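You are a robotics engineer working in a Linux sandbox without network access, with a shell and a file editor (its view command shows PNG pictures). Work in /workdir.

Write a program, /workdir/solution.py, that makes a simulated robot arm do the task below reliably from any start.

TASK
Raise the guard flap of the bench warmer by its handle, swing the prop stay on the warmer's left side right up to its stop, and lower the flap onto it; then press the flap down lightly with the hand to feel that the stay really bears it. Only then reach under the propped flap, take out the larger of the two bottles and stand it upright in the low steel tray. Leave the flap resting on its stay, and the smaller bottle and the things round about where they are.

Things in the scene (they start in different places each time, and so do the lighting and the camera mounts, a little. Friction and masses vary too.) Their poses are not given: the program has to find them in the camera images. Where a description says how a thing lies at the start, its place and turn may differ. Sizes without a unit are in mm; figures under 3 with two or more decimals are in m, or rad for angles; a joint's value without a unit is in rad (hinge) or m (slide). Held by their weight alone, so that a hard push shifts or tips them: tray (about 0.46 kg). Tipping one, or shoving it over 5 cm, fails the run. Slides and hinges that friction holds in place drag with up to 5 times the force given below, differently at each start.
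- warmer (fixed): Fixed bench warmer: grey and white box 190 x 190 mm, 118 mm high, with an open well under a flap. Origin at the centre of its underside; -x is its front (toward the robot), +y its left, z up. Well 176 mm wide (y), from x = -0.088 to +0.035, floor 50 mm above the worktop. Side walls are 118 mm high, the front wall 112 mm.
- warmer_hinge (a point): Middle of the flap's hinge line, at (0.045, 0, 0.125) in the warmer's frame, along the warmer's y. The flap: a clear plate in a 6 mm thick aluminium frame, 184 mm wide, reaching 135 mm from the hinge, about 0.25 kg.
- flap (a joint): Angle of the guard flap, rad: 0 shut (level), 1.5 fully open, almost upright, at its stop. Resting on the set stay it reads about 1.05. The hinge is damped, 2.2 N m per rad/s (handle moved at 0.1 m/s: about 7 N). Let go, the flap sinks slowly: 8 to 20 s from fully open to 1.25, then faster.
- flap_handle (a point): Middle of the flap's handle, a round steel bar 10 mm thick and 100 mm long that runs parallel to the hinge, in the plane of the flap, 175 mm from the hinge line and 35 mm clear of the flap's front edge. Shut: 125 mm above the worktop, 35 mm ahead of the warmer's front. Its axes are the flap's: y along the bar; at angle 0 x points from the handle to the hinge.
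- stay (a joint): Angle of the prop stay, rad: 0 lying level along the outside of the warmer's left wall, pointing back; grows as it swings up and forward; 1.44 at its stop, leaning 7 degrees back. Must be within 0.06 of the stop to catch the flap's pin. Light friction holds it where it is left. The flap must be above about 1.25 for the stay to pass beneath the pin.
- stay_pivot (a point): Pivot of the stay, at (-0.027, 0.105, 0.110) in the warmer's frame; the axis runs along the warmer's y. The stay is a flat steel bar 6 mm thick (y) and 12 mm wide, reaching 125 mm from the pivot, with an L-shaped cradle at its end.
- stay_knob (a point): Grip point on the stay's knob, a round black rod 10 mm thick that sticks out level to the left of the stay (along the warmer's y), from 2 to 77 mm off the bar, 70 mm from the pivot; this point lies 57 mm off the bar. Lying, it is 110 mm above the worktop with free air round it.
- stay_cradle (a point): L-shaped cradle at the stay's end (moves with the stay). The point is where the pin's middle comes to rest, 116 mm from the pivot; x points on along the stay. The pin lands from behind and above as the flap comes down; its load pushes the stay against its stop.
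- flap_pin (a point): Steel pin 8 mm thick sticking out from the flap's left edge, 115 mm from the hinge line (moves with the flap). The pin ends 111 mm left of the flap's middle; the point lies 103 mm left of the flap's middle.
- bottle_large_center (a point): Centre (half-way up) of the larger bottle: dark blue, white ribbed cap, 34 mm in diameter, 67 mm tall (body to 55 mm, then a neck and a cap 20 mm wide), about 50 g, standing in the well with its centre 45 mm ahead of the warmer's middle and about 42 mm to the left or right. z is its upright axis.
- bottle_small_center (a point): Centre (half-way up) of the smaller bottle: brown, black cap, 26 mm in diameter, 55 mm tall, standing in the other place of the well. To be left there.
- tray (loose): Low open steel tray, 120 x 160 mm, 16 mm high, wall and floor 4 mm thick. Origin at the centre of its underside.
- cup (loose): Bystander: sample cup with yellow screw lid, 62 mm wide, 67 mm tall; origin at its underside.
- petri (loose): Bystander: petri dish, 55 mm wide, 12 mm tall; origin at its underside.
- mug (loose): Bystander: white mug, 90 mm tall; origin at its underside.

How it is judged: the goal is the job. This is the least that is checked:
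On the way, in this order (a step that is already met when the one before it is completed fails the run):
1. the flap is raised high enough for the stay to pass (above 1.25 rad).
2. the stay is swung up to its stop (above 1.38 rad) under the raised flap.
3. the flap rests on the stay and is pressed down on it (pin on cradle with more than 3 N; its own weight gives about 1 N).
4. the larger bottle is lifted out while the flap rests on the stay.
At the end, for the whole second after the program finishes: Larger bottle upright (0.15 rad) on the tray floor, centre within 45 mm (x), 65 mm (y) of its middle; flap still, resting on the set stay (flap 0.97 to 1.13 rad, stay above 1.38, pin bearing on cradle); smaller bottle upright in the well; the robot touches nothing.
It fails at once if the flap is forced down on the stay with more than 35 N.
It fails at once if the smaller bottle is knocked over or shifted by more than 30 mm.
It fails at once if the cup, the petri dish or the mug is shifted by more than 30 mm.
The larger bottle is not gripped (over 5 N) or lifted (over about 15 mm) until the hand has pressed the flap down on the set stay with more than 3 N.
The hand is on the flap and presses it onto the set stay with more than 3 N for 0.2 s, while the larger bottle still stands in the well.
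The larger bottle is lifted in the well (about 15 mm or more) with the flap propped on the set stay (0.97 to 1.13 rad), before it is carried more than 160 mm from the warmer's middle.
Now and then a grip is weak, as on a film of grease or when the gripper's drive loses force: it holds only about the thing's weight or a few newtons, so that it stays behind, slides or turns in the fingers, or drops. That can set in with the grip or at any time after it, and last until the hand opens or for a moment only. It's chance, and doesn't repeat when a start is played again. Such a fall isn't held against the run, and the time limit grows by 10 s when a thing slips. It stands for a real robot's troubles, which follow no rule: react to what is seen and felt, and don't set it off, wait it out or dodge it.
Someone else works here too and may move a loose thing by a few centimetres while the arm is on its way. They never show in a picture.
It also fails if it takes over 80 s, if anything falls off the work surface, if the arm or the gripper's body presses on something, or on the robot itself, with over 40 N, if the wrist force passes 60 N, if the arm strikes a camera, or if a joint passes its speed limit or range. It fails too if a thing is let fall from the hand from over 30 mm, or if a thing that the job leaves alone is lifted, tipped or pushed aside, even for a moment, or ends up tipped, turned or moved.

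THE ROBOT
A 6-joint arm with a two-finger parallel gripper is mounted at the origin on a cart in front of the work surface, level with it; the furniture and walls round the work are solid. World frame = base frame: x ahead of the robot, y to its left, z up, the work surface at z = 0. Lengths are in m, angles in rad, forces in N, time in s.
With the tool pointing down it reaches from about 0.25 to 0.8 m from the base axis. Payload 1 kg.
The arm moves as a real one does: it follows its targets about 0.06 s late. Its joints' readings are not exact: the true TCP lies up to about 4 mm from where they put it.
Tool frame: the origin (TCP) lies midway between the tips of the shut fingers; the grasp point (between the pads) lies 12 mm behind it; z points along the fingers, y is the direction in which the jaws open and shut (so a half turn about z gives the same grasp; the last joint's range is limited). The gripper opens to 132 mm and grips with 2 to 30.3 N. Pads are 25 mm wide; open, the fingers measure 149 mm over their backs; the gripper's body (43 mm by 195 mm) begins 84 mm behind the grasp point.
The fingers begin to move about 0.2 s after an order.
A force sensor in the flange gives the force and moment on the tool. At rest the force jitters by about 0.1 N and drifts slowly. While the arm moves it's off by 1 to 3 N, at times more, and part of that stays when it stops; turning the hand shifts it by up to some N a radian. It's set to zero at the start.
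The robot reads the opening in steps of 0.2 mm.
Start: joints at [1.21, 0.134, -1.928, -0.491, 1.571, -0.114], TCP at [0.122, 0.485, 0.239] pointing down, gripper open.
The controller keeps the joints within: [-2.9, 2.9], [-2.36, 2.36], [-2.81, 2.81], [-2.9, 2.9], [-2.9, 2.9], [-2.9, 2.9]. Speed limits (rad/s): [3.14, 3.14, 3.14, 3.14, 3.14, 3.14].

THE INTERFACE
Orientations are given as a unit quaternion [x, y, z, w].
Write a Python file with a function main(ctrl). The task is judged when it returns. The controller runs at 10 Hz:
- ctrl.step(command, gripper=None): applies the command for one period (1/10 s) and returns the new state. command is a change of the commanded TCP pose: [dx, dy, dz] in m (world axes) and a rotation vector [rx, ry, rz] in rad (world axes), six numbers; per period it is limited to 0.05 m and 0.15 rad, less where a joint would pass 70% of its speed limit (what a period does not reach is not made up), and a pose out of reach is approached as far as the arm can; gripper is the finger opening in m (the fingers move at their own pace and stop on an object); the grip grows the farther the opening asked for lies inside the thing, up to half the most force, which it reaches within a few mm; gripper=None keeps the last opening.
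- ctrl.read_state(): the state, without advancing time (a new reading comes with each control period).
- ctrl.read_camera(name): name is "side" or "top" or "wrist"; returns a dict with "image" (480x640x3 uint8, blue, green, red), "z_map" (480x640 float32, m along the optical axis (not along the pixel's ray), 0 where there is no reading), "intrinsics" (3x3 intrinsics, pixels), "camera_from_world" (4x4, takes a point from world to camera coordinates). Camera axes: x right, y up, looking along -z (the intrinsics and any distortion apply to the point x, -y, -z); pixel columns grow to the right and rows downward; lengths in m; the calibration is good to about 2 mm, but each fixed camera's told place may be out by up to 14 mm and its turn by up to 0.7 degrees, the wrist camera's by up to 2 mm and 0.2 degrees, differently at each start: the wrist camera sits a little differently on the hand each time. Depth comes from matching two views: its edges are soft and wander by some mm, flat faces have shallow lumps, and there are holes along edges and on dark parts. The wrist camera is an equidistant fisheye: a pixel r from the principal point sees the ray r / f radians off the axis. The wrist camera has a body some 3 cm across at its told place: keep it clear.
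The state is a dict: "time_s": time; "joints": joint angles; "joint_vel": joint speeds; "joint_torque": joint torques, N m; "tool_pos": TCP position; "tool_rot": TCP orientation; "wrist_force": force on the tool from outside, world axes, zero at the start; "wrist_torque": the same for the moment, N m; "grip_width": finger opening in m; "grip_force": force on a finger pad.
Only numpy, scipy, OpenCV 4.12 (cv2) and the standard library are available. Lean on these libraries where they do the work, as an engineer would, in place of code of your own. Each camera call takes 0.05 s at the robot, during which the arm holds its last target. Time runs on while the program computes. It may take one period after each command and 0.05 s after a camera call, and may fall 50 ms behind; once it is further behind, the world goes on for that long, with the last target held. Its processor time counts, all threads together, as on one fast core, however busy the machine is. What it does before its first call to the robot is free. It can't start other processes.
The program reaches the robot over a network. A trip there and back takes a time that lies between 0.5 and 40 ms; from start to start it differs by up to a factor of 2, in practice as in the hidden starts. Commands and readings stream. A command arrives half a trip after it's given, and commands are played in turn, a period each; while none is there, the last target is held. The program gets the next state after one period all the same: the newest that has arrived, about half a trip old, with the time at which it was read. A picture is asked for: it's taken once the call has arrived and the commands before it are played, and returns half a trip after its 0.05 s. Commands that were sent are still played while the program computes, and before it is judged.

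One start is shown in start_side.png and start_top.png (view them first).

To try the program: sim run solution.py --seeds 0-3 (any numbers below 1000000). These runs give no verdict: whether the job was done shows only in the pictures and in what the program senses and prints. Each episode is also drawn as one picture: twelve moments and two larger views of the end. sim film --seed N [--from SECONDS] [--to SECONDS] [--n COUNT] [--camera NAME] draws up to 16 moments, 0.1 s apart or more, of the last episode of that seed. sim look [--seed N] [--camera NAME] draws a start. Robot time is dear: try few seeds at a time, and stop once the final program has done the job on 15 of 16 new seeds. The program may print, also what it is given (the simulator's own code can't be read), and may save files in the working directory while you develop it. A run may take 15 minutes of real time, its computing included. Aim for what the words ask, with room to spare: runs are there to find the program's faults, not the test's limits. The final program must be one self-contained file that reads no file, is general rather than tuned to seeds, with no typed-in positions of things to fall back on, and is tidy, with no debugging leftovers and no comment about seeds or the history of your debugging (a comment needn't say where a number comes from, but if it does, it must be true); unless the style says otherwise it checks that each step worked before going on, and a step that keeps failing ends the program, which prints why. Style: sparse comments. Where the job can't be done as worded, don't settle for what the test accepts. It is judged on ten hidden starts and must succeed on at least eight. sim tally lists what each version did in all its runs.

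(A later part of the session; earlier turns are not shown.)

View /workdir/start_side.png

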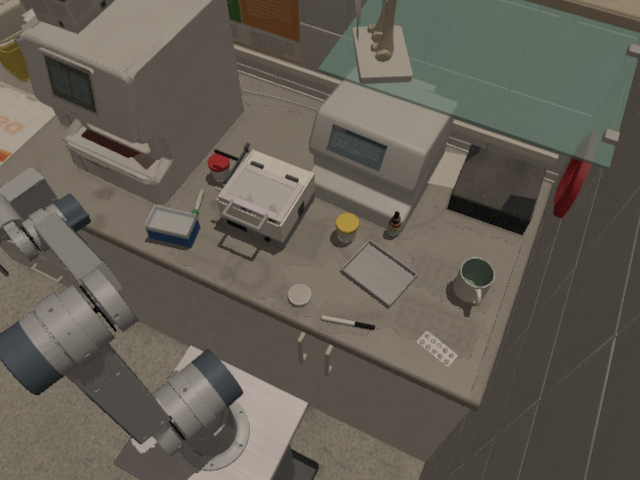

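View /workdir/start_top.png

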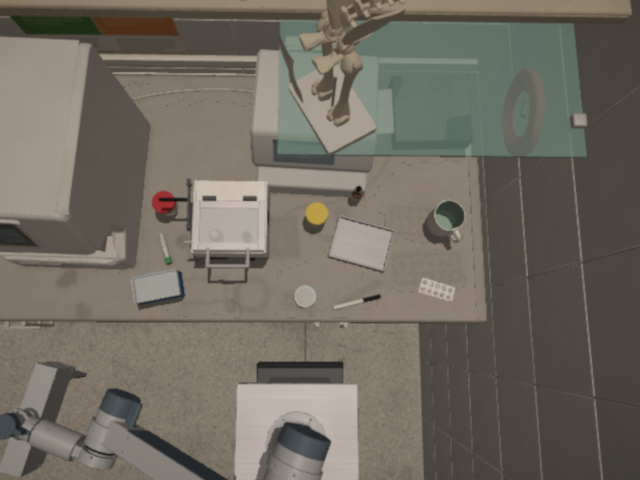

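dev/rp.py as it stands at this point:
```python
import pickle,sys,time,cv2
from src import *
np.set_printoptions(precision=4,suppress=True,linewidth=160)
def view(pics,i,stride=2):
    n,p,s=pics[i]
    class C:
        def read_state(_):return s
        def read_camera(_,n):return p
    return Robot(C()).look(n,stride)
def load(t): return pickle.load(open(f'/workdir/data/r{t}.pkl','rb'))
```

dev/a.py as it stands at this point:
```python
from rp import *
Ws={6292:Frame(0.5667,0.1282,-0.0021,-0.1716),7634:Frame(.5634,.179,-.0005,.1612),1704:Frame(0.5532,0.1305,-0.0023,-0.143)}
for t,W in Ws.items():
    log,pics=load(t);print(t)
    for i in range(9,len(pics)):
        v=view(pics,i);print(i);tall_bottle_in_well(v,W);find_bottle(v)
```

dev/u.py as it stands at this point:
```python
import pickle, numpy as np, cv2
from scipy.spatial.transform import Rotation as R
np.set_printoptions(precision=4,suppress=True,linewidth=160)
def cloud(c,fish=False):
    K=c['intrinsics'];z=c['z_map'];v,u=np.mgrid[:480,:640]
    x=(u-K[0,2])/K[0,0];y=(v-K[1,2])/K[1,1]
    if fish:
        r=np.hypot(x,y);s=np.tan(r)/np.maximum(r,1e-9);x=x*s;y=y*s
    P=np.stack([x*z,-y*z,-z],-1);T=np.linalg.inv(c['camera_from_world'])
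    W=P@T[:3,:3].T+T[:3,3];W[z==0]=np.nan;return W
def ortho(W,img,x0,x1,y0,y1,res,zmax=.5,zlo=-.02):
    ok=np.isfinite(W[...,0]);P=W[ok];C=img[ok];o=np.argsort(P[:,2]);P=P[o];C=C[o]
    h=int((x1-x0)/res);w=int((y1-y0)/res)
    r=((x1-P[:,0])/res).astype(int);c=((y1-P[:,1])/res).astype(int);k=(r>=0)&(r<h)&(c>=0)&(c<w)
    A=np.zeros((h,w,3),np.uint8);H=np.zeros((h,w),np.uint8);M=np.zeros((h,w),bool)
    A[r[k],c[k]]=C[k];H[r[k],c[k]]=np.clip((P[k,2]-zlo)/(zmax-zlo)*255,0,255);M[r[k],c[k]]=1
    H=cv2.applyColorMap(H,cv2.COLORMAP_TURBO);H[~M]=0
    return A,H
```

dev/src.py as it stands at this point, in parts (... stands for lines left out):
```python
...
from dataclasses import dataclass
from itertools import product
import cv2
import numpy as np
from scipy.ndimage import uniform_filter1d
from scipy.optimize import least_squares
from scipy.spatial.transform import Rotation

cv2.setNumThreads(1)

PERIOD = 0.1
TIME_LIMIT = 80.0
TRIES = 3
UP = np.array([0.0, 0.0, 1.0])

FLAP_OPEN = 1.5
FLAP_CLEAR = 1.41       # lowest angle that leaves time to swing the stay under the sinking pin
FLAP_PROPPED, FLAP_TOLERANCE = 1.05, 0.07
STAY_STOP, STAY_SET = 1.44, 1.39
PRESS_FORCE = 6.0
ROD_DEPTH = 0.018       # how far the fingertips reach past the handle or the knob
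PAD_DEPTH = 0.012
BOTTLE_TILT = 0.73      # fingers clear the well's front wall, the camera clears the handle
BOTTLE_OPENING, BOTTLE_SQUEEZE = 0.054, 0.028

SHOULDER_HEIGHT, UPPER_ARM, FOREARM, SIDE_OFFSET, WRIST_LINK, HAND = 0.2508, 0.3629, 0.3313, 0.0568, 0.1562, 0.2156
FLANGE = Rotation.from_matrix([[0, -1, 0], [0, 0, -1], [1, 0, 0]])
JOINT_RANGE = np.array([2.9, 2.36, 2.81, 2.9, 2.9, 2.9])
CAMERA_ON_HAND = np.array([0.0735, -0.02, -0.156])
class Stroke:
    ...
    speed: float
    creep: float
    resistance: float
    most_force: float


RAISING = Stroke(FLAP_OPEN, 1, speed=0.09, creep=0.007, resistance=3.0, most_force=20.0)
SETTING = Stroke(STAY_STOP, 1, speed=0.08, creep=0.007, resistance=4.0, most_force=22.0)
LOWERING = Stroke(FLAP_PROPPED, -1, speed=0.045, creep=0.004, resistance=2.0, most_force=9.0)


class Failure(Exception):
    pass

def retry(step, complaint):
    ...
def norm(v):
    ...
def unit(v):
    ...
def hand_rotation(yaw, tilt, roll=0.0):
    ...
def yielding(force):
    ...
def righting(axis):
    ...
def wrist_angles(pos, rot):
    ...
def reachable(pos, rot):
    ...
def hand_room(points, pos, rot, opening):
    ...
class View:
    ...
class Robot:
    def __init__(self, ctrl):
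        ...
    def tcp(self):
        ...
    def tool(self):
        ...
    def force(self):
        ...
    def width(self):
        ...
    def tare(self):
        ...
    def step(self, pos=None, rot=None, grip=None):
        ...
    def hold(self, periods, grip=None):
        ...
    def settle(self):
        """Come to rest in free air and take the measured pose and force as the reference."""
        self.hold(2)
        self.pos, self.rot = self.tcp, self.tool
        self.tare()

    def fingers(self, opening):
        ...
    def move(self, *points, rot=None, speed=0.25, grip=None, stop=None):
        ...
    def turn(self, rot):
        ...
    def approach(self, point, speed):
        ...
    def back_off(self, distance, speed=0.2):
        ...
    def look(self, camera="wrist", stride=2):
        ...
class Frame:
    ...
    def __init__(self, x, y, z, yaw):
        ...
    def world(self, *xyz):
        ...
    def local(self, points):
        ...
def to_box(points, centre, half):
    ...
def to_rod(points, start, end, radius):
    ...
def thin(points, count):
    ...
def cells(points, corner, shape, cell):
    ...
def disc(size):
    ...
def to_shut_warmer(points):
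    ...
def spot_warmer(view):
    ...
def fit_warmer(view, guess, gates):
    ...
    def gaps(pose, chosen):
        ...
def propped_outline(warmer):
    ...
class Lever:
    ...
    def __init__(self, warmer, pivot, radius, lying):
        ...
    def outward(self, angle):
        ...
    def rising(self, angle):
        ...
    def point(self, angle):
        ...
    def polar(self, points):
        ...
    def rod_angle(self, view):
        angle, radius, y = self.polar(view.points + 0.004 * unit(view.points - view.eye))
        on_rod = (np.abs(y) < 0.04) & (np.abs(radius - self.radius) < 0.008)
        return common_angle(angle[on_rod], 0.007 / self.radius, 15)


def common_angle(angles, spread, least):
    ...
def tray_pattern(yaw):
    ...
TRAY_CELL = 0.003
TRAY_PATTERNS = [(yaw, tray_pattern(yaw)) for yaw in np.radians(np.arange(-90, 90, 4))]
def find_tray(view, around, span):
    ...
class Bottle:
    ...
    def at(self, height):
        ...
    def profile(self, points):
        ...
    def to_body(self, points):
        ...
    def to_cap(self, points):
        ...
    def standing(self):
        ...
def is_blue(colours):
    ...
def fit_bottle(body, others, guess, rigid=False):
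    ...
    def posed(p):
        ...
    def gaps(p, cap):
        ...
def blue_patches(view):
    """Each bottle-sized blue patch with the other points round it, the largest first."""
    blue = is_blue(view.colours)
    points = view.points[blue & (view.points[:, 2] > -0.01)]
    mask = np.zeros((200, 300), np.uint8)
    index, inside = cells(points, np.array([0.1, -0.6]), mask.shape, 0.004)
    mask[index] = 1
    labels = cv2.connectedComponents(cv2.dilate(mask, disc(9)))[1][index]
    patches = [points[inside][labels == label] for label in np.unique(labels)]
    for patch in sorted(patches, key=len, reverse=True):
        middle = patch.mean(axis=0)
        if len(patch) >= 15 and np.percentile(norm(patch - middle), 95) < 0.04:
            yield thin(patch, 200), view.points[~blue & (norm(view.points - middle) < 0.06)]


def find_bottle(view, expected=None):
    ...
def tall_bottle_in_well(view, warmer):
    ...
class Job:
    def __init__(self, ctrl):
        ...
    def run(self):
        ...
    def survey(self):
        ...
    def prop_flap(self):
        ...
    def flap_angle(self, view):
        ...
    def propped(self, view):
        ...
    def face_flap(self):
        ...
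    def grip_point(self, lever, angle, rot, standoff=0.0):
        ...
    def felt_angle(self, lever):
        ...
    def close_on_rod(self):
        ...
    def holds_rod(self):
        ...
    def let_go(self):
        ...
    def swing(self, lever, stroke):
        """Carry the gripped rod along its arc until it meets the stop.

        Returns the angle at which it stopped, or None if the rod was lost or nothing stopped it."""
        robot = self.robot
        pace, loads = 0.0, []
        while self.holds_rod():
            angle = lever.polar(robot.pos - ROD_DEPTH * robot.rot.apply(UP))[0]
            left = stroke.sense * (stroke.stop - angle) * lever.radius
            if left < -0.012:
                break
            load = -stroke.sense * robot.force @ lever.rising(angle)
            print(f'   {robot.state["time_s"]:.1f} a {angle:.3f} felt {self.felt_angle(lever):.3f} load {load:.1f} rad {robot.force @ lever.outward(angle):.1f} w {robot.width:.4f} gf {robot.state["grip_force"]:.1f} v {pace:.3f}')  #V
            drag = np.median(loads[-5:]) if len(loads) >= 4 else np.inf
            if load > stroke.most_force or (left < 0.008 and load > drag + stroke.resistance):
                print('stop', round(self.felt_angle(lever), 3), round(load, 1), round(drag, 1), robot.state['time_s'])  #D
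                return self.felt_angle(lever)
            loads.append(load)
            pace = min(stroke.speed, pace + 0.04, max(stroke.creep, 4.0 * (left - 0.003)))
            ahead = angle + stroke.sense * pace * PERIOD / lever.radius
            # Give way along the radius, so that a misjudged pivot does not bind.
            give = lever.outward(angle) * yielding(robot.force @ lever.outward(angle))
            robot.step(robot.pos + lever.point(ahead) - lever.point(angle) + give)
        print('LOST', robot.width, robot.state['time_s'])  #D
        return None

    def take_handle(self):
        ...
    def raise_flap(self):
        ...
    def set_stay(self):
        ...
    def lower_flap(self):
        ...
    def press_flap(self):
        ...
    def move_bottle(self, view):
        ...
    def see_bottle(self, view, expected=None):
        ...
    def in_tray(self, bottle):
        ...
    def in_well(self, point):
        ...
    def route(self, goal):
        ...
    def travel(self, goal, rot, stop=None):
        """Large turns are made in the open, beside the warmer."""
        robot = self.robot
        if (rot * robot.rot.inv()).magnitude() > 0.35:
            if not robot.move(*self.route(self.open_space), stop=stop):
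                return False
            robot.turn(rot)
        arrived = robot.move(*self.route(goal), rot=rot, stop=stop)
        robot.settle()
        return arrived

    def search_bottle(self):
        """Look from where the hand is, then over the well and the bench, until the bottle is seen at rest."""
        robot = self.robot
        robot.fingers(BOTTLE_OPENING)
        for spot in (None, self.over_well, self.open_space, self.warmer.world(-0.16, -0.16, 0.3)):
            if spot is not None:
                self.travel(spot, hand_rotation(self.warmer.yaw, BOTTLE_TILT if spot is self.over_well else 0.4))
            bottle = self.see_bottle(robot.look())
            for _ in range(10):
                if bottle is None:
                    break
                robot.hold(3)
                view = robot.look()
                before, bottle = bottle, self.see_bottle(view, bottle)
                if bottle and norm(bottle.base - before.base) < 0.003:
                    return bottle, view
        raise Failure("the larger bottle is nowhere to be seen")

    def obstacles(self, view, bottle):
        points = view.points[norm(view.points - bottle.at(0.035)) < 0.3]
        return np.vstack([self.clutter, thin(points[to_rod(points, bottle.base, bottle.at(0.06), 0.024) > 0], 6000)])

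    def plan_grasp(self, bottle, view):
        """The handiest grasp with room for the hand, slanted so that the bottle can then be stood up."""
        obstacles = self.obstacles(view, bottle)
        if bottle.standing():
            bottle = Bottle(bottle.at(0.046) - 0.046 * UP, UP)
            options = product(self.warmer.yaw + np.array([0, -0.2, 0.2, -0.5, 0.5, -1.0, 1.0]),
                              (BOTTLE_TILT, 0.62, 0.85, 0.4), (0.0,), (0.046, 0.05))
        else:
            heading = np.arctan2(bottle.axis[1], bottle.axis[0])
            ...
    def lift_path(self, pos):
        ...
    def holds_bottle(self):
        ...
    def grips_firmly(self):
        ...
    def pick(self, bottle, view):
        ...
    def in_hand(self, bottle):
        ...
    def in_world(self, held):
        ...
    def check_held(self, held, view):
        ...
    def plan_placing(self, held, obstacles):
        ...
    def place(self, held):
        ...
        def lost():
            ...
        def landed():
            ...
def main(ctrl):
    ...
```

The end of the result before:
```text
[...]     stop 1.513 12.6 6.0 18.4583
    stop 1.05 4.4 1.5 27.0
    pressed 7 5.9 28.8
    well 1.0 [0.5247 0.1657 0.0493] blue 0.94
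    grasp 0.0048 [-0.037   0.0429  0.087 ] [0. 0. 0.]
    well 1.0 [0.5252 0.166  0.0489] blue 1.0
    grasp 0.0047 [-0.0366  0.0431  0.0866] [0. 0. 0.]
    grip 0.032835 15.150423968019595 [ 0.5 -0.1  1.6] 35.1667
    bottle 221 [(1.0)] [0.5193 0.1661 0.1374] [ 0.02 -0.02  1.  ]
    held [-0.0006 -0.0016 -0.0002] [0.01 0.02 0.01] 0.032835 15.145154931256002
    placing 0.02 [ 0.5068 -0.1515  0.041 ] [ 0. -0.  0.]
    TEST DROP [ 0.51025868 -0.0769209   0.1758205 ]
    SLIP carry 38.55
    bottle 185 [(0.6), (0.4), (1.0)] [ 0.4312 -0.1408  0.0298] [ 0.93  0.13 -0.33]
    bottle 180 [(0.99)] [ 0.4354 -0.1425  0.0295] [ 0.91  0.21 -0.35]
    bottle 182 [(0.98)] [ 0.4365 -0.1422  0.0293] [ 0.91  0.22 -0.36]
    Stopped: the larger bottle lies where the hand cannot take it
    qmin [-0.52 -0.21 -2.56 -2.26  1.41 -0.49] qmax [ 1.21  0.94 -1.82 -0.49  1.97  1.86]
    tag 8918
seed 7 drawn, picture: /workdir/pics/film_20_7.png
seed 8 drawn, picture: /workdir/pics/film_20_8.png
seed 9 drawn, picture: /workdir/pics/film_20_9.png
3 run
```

```bash
cd /workdir/dev; cat > a.py <<'E'
from rp import *
out=[]
for t in(3645,2334,8918):
    log,pics=load(t);p=pics[-1][1];out.append(p['image'])
cv2.imwrite('../pics/a.png',np.hstack(out))
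log,p=load(7180)
for s in log:
    if 23.2<s['time_s']<24.2 or 19.2<s['time_s']<20.4: print(round(s['time_s'],1),s['tool_pos'],Rotation.from_quat(s['tool_rot']).as_rotvec(),s['grip_width'],s['wrist_force'].round(1))
E
python3 a.py
```

View /workdir/pics/a.png

```text
19.3 [0.6243 0.2925 0.119 ] [-1.74    1.7236 -0.6247] 0.032039000000000005 [ -1.3 -10.5   0.1]
19.4 [0.6244 0.2925 0.1191] [-1.74    1.7234 -0.6247] 0.032039000000000005 [ -1.5 -10.8   0.6]
19.5 [0.6244 0.2925 0.119 ] [-1.74    1.7235 -0.6247] 0.022885000000000003 [ -1.2 -11.    0.6]
19.6 [0.6241 0.2925 0.1184] [-1.7417  1.7244 -0.6238] 0.017711 [-12.  -14.3  -0.2]
19.7 [0.6235 0.2925 0.1175] [-1.7441  1.7255 -0.6218] 0.015522000000000001 [-15.2 -13.5   0. ]
19.8 [0.6228 0.2925 0.1167] [-1.746   1.7262 -0.6201] 0.013532 [-17.5 -12.8  -0.4]
19.9 [0.6223 0.2925 0.1161] [-1.7474  1.7268 -0.6187] 0.011940000000000001 [-20.  -12.1  -0.8]
20.0 [0.6218 0.2925 0.1155] [-1.7488  1.7273 -0.6174] 0.010547 [-21.5 -11.2  -1.5]
20.1 [0.6216 0.2925 0.1152] [-1.7495  1.7275 -0.6165] 0.009751000000000001 [-19.8  -9.8  -2.6]
20.2 [0.6214 0.2925 0.1152] [-1.7496  1.7274 -0.6163] 0.009751000000000001 [-11.1  -6.3  -1.5]
20.3 [0.6204 0.2926 0.1181] [-1.7487  1.7262 -0.616 ] 0.009751000000000001 [-0.9 -4.7 -6.3]
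20.4 [0.6172 0.2928 0.1255] [-1.7482  1.7258 -0.6146] 0.009751000000000001 [-1.7 -4.1 -7.1]
23.3 [0.5607 0.2954 0.1687] [-1.7346  1.7192 -0.6228] 0.009751000000000001 [ 4.7 -5.2  3.4]
23.4 [0.5601 0.2955 0.1688] [-1.7344  1.7191 -0.6229] 0.009751000000000001 [ 4.5 -5.   4.2]
23.5 [0.5595 0.2955 0.1689] [-1.7341  1.719  -0.6232] 0.009751000000000001 [ 6.9 -4.6  3.3]
23.6 [0.5592 0.2954 0.169 ] [-1.7337  1.7194 -0.6232] 0.009751000000000001 [11.8 -3.1  1.8]
23.7 [0.5591 0.2954 0.1691] [-1.7333  1.7195 -0.6232] 0.009751000000000001 [14.9 -2.5  0.6]
23.8 [0.5591 0.2954 0.1691] [-1.7333  1.7195 -0.6232] 0.009751000000000001 [15.1 -2.4  0.7]
23.9 [0.5578 0.294  0.1673] [-1.7362  1.7242 -0.6257] 0.019502000000000002 [ -1.2 -11.2  -0.8]
24.0 [0.5556 0.2932 0.166 ] [-1.7393  1.7278 -0.6252] 0.030447000000000002 [ -1.  -10.8  -0.8]
24.1 [0.5507 0.2932 0.1705] [-1.7392  1.7266 -0.6252] 0.03184 [ -0.6 -11.7  -1.2]
24.2 [0.5422 0.293  0.1792] [-1.7398  1.7251 -0.6248] 0.032039000000000005 [ -0.8 -10.9  -0.5]
```

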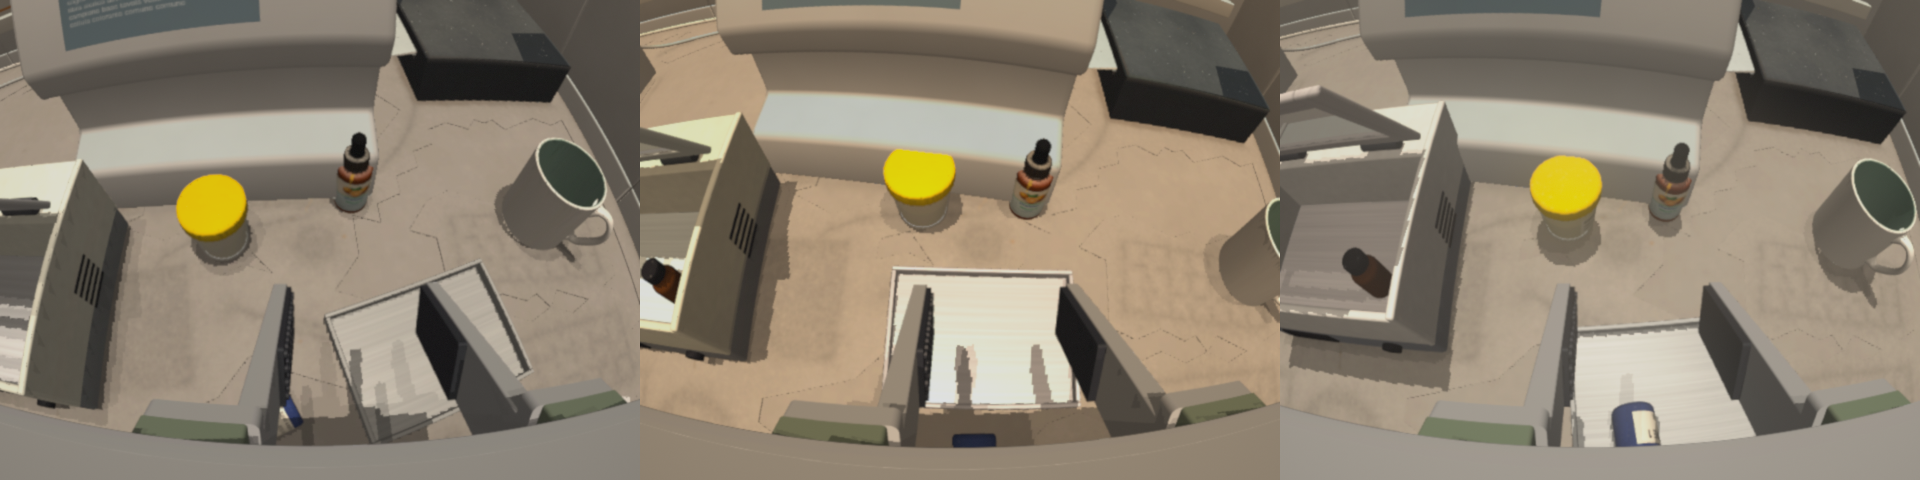

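```bash
cd /workdir/dev; cat > a.py <<'E'
from u import *
for t in(6292,7634,1704,2825,5187,1680,7180,3645,2334,8918):
    log,pics=pickle.load(open(f'../data/r{t}.pkl','rb'));o=f'{t}'
    for n,p,s in pics[1:3]+pics[9:11]:
        P=cloud(p,1).reshape(-1,3);F=R.from_quat(s['tool_rot']).inv().apply(P-s['tool_pos']);w=s['grip_width']/2
        k=(abs(F[:,0]-.002)<.006)&(F[:,2]<-.008)&(F[:,2]>-.04)
        a=F[k&(abs(F[:,1]-w)<.005),1];b=F[k&(abs(F[:,1]+w)<.005),1]
        e=F[(abs(abs(F[:,1])-w-.005)<.002)&(F[:,2]<-.008)&(F[:,2]>-.05)&(abs(F[:,0]-.012)<.005),0]
        o+=f' | w{2e3*w:.0f} {(np.median(a)-w)*1e3:.1f} {(np.median(b)+w)*1e3 if len(b)>20 else 99:.1f} x{np.median(e)*1e3:.1f}'
    print(o)
E
python3 a.py
```

```text
6292 | w132 0.7 0.4 x11.0 | w26 0.2 0.5 x10.8 | w54 0.7 0.8 x11.0 | w54 0.6 0.6 x11.1
7634 | w132 -1.6 -1.8 x11.1 | w26 -1.6 -1.8 x11.3 | w54 -1.7 -1.1 x11.4 | w54 -1.8 -1.3 x11.3
1704 | w132 0.1 -0.3 x10.6 | w26 -0.3 0.1 x10.8 | w54 0.1 0.3 x10.6 | w54 0.0 0.3 x10.7
2825 | w132 -0.1 -0.3 x12.3 | w26 -0.1 0.2 x12.1 | w54 -0.1 0.4 x12.4 | w54 -0.2 0.2 x12.2
5187 | w132 0.2 -0.3 x12.3 | w26 -0.5 0.3 x12.4 | w54 0.1 0.2 x12.5 | w54 -0.0 0.1 x12.4
1680 | w132 0.3 -0.2 x13.6 | w26 -0.0 0.7 x13.4 | w54 0.5 0.5 x13.6 | w54 0.1 0.3 x13.5
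7180 | w132 0.4 0.4 x12.3 | w26 0.2 0.8 x12.3 | w32 0.4 1.0 x12.2 | w56 0.1 0.5 x12.1
3645 | w132 -0.8 -0.9 x12.1 | w26 -1.0 -0.5 x12.0 | w54 -0.8 -0.5 x12.2 | w54 -0.9 -0.6 x12.2
2334 | w132 -0.7 -1.2 x11.5 | w26 -1.0 -0.7 x11.5 | w54 -0.8 -0.9 x11.5 | w54 -0.9 -0.9 x11.5
8918 | w132 0.2 0.7 x12.3 | w26 0.5 1.6 x12.2 | w54 0.5 1.0 x12.4 | w54 0.2 0.8 x12.4
```

```bash
cd /workdir/dev; cat > a.py <<'E'
from rp import *
log,pics=load(7180);W=Frame(.5622,.1329,-.0003,-.0421)
i=[k for k,p in enumerate(pics) if abs(p[2]['time_s']-18.2167)<.01][0]
v=view(pics,i,1);L=W.local(v.points)
for y0 in(.115,.135,.155,.17):
    d=L[:,[0,2]]-[-.027,.11];k=(L[:,1]>y0)&(L[:,1]<y0+.015)&(abs(norm(d)-.07)<.012)&(d[:,1]>0)&(d[:,0]>0)
    q=d[k];c=least_squares(lambda c:norm(q-c)-.005,np.median(q,0)+[.003,-.003],loss='cauchy',f_scale=.0005).x
    print(y0,k.sum(),c,norm(c),np.arctan2(c[1],c[0]),np.median(q,0))
for s in log:
    if 18.1<s['time_s']<20.2:
        r=Rotation.from_quat(s['tool_rot']);p=W.local(s['tool_pos']-.018*r.apply(UP))-[-.027,0,.11];print(round(s['time_s'],1),p,(p[[0,2]]-c)@[.707,.707])
E
python3 a.py
```

```text
0.115 253 [0.0666 0.0182] 0.06903241235723744 0.26624081562669266 [0.0634 0.0219]
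0.135 231 [0.0664 0.0181] 0.06887762185717677 0.26642840631538584 [0.0635 0.0221]
0.155 163 [0.0665 0.018 ] 0.06886687257303552 0.26513494085202227 [0.0635 0.0221]
0.17 88 [0.0669 0.0179] 0.06921844955217821 0.2615092526758899 [0.0631 0.0212]
18.1 [-0.0034  0.1538  0.0665] -0.01532729267037187
18.2 [-0.003   0.1533  0.0671] -0.014641616042889757
18.4 [-0.0009  0.1521  0.0692] -0.01160603529868512
18.5 [0.0087 0.1531 0.0697] -0.0044980724938974564
18.6 [0.0237 0.1542 0.0634] 0.0016366149117913347
18.7 [0.037  0.1549 0.0568] 0.006422309951713313
18.8 [0.0432 0.1552 0.0528] 0.007958056993374103
18.9 [0.0461 0.156  0.0484] 0.006902966639922253
19.0 [0.0528 0.1576 0.0411] 0.006396913341000224
19.1 [0.0618 0.1591 0.0314] 0.005988096055910626
19.2 [0.0675 0.1597 0.0246] 0.005200635866937805
19.3 [0.0698 0.1599 0.022 ] 0.004999591897086717
19.4 [0.0698 0.16   0.0221] 0.005060058030946412
19.5 [0.0698 0.1599 0.0221] 0.005041672054571888
19.6 [0.0696 0.1599 0.0215] 0.00446741390550577
19.7 [0.069  0.1599 0.0206] 0.003393663122152464
19.8 [0.0684 0.1598 0.0198] 0.00243065865896105
19.9 [0.0679 0.1598 0.0192] 0.0016650863453655518
20.0 [0.0674 0.1598 0.0186] 0.0009325030908372304
20.1 [0.0672 0.1598 0.0183] 0.0005328083863417928
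20.2 [0.067  0.1598 0.0183] 0.00042752381345351214
```

```bash
cd /workdir; python3 - <<'E'
s=open('dev/src.py').read()
def rep(a,b,n=1):
    global s
    assert s.count(a)==n,(a,s.count(a)); s=s.replace(a,b)
rep('''        """Come to rest in free air and take the measured pose and force as the reference."""
        self.hold(2)
        self.pos, self.rot = self.tcp, self.tool
''','''        """Come to rest in free air and zero the force; take the measured pose if commands were cut short."""
        self.hold(2)
        if norm(self.tcp - self.pos) > 0.007 or (self.tool * self.rot.inv()).magnitude() > 0.025:
            print('RESYNC', self.tcp - self.pos, self.state['time_s'])  #D
            self.hold(3)
            self.pos, self.rot = self.tcp, self.tool
''')
rep('''        return common_angle(angle[on_rod], 0.007 / self.radius, 15)
''','''        rough = common_angle(angle[on_rod], 0.007 / self.radius, 15)
        if rough is None:
            return None
        section = thin(view.points[on_rod & (np.abs(angle - rough) < 0.01 / self.radius)], 100)
        angle, radius, _ = self.polar(section)
        across = radius[:, None] * np.column_stack([np.cos(angle), np.sin(angle)])
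        start = self.radius * np.array([np.cos(rough), np.sin(rough)])
        x, z = least_squares(lambda centre: np.r_[norm(across - centre) - 0.005, 0.5 * (centre - start)], start,
                             loss="soft_l1", f_scale=0.001, max_nfev=8).x
        return float(np.arctan2(z, x))
''')
rep('''            angle = lever.polar(robot.pos - ROD_DEPTH * robot.rot.apply(UP))[0]
            left = stroke.sense * (stroke.stop - angle) * lever.radius
            if left < -0.012:
''','''            angle = self.felt_angle(lever) + stroke.sense * pace * LAG / lever.radius
            left = stroke.sense * (stroke.stop - angle) * lever.radius
            if left < -0.012 or len(loads) > 100:
''')
rep("PERIOD = 0.1\n","PERIOD, LAG = 0.1, 0.07\n")
rep("speed=0.08, creep=0.007, resistance=4.0","speed=0.08, creep=0.01, resistance=4.0")
rep("STAY_STOP, STAY_SET = 1.44, 1.39","STAY_STOP, STAY_SET = 1.44, 1.385")
rep('''            yield thin(patch, 200), view.points[~blue & (norm(view.points - middle) < 0.06)]''',
'''            raised = view.points[:, 2] > np.percentile(patch[:, 2], 90) - 0.018
            yield thin(patch, 200), view.points[~blue & raised & (norm(view.points - middle) < 0.06)]''')
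a=s.index("    def search_bottle(");b=s.index("    def obstacles(")
s=s[:a]+'''    def search_bottle(self):
        """Look from where the hand is, then over the bench and the well, until the bottle is seen at rest."""
        robot, warmer = self.robot, self.warmer
        robot.fingers(BOTTLE_OPENING)
        overhead = hand_rotation(warmer.yaw, 0.42)
        posts = [(warmer.world(-0.15, -0.25, 0.24), overhead), (self.over_well, self.at_bottle),
                 (warmer.world(-0.16, 0.0, 0.3), overhead), (warmer.world(-0.1, -0.42, 0.24), overhead)]
        for post in [None] + posts:
            if post:
                self.travel(*post)
            bottle = self.see_bottle(robot.look())
            if bottle and not self.in_well(bottle.base):
                # From here the fingers hide none of it.
                self.travel(np.r_[bottle.at(0.03)[:2], 0.18] - warmer.axes @ [0.075, 0, 0], overhead)
                bottle = self.see_bottle(robot.look())
            for _ in range(15):
                if bottle is None:
                    break
                robot.hold(3)
                view = robot.look()
                before, bottle = bottle, self.see_bottle(view, bottle)
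                if bottle and norm(bottle.base - before.base) < 0.003:
                    return bottle, view
        raise Failure("the larger bottle is nowhere to be seen")

'''+s[b:]
rep('''        if (rot * robot.rot.inv()).magnitude() > 0.35:
            if not robot.move(*self.route(self.open_space)''','''        if (rot * robot.rot.inv()).magnitude() > 0.5:
            if not robot.move(*self.route(self.open_space)''')
open('dev/src.py','w').write(s)
E
cd dev; cat > a.py <<'E'
from rp import *
import src
log,pics=load(7180);W=Frame(.5622,.1329,-.0003,-.0421)
fl=Lever(W,(0.045, 0, 0.125), 0.175, -1);st=Lever(W, (-0.027, 0.162, 0.110), 0.07, 1)
for i in range(3,14):
    v=view(pics,i);print(v.time,fl.rod_angle(v),st.rod_angle(v))
# feasibility of re-picking a lying bottle on an empty bench
j=Job.__new__(Job);j.warmer=W;j.at_bottle=hand_rotation(W.yaw,.73);j.open_space=W.world(-.07,-.3,.23)
g=np.stack(np.mgrid[.31:.7:.006,-.4:.0:.006,:1],-1).reshape(-1,3)*1.
v1=view(pics,1);j.clutter=np.vstack([thin(v1.points[(v1.points[:,2]>.025)&(W.local(v1.points)[:,1]<-.11)],3000),propped_outline(W)])
j.tray=Frame(.5,-.2,.004,0);src.print=lambda *a:0
for x,y in((.38,-.1),(.43,-.14),(.5,-.07),(.5,-.2),(.55,-.15)):
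    o=''
    for h in range(0,360,30):
        a=np.array([np.cos(np.radians(h)),np.sin(np.radians(h)),0]);b=Bottle(np.array([x,y,.017])-.03*a,a)
        try:
            pos,rot=j.plan_grasp(b,View(g,None,None,0))
            j.robot=type('R',(),dict(rot=rot));held=Bottle(rot.inv().apply(b.base-pos),rot.inv().apply(a))
            try: p2,r2=j.plan_placing(held,np.vstack([j.clutter,g]));o+=f' {h}:ok{np.degrees((r2*j.at_bottle.inv()).magnitude()):.0f}'
            except Failure:o+=f' {h}:NOPLACE'
        except Failure:o+=f' {h}:NOGRASP'
    print(x,y,o)
E
python3 a.py
```

```text
4.7083 -0.0013979579888604443 None
5.6667 -0.004737559359431173 0.2916524280383208
10.55 0.637609782323941 None
11.4333 0.5639878813212501 None
18.2167 None 0.26613682733638266
24.5917 1.4083543477472205 1.444366633767169
37.175 1.0509735137055138 1.4302964257633723
37.85 1.048007948927508 1.4350992743579507
47.1333 1.0477894443808347 1.4512261941929574
48.0083 None 1.445169953219422
50.9917 None 1.4476625920062043
0.38 -0.1  0:ok2 30:ok94 60:ok94 90:ok10 120:ok94 150:NOGRASP 180:NOGRASP 210:ok94 240:ok74 270:ok74 300:ok94 330:ok2
0.43 -0.14  0:ok10 30:ok94 60:NOGRASP 90:ok2 120:ok10 150:ok94 180:ok94 210:ok11 240:ok2 270:ok74 300:ok2 330:ok10
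0.5 -0.07  0:NOGRASP 30:NOGRASP 60:NOGRASP 90:NOGRASP 120:NOGRASP 150:NOGRASP 180:ok94 210:ok10 240:ok74 270:ok74 300:ok10 330:NOGRASP
0.5 -0.2  0:NOGRASP 30:NOGRASP 60:ok94 90:ok94 120:ok84 150:ok94 180:ok84 210:ok74 240:ok84 270:ok84 300:ok94 330:ok10
0.55 -0.15  0:NOGRASP 30:NOGRASP 60:NOGRASP 90:NOGRASP 120:ok94 150:ok94 180:ok94 210:ok94 240:ok94 270:ok84 300:NOGRASP 330:NOGRASP
```

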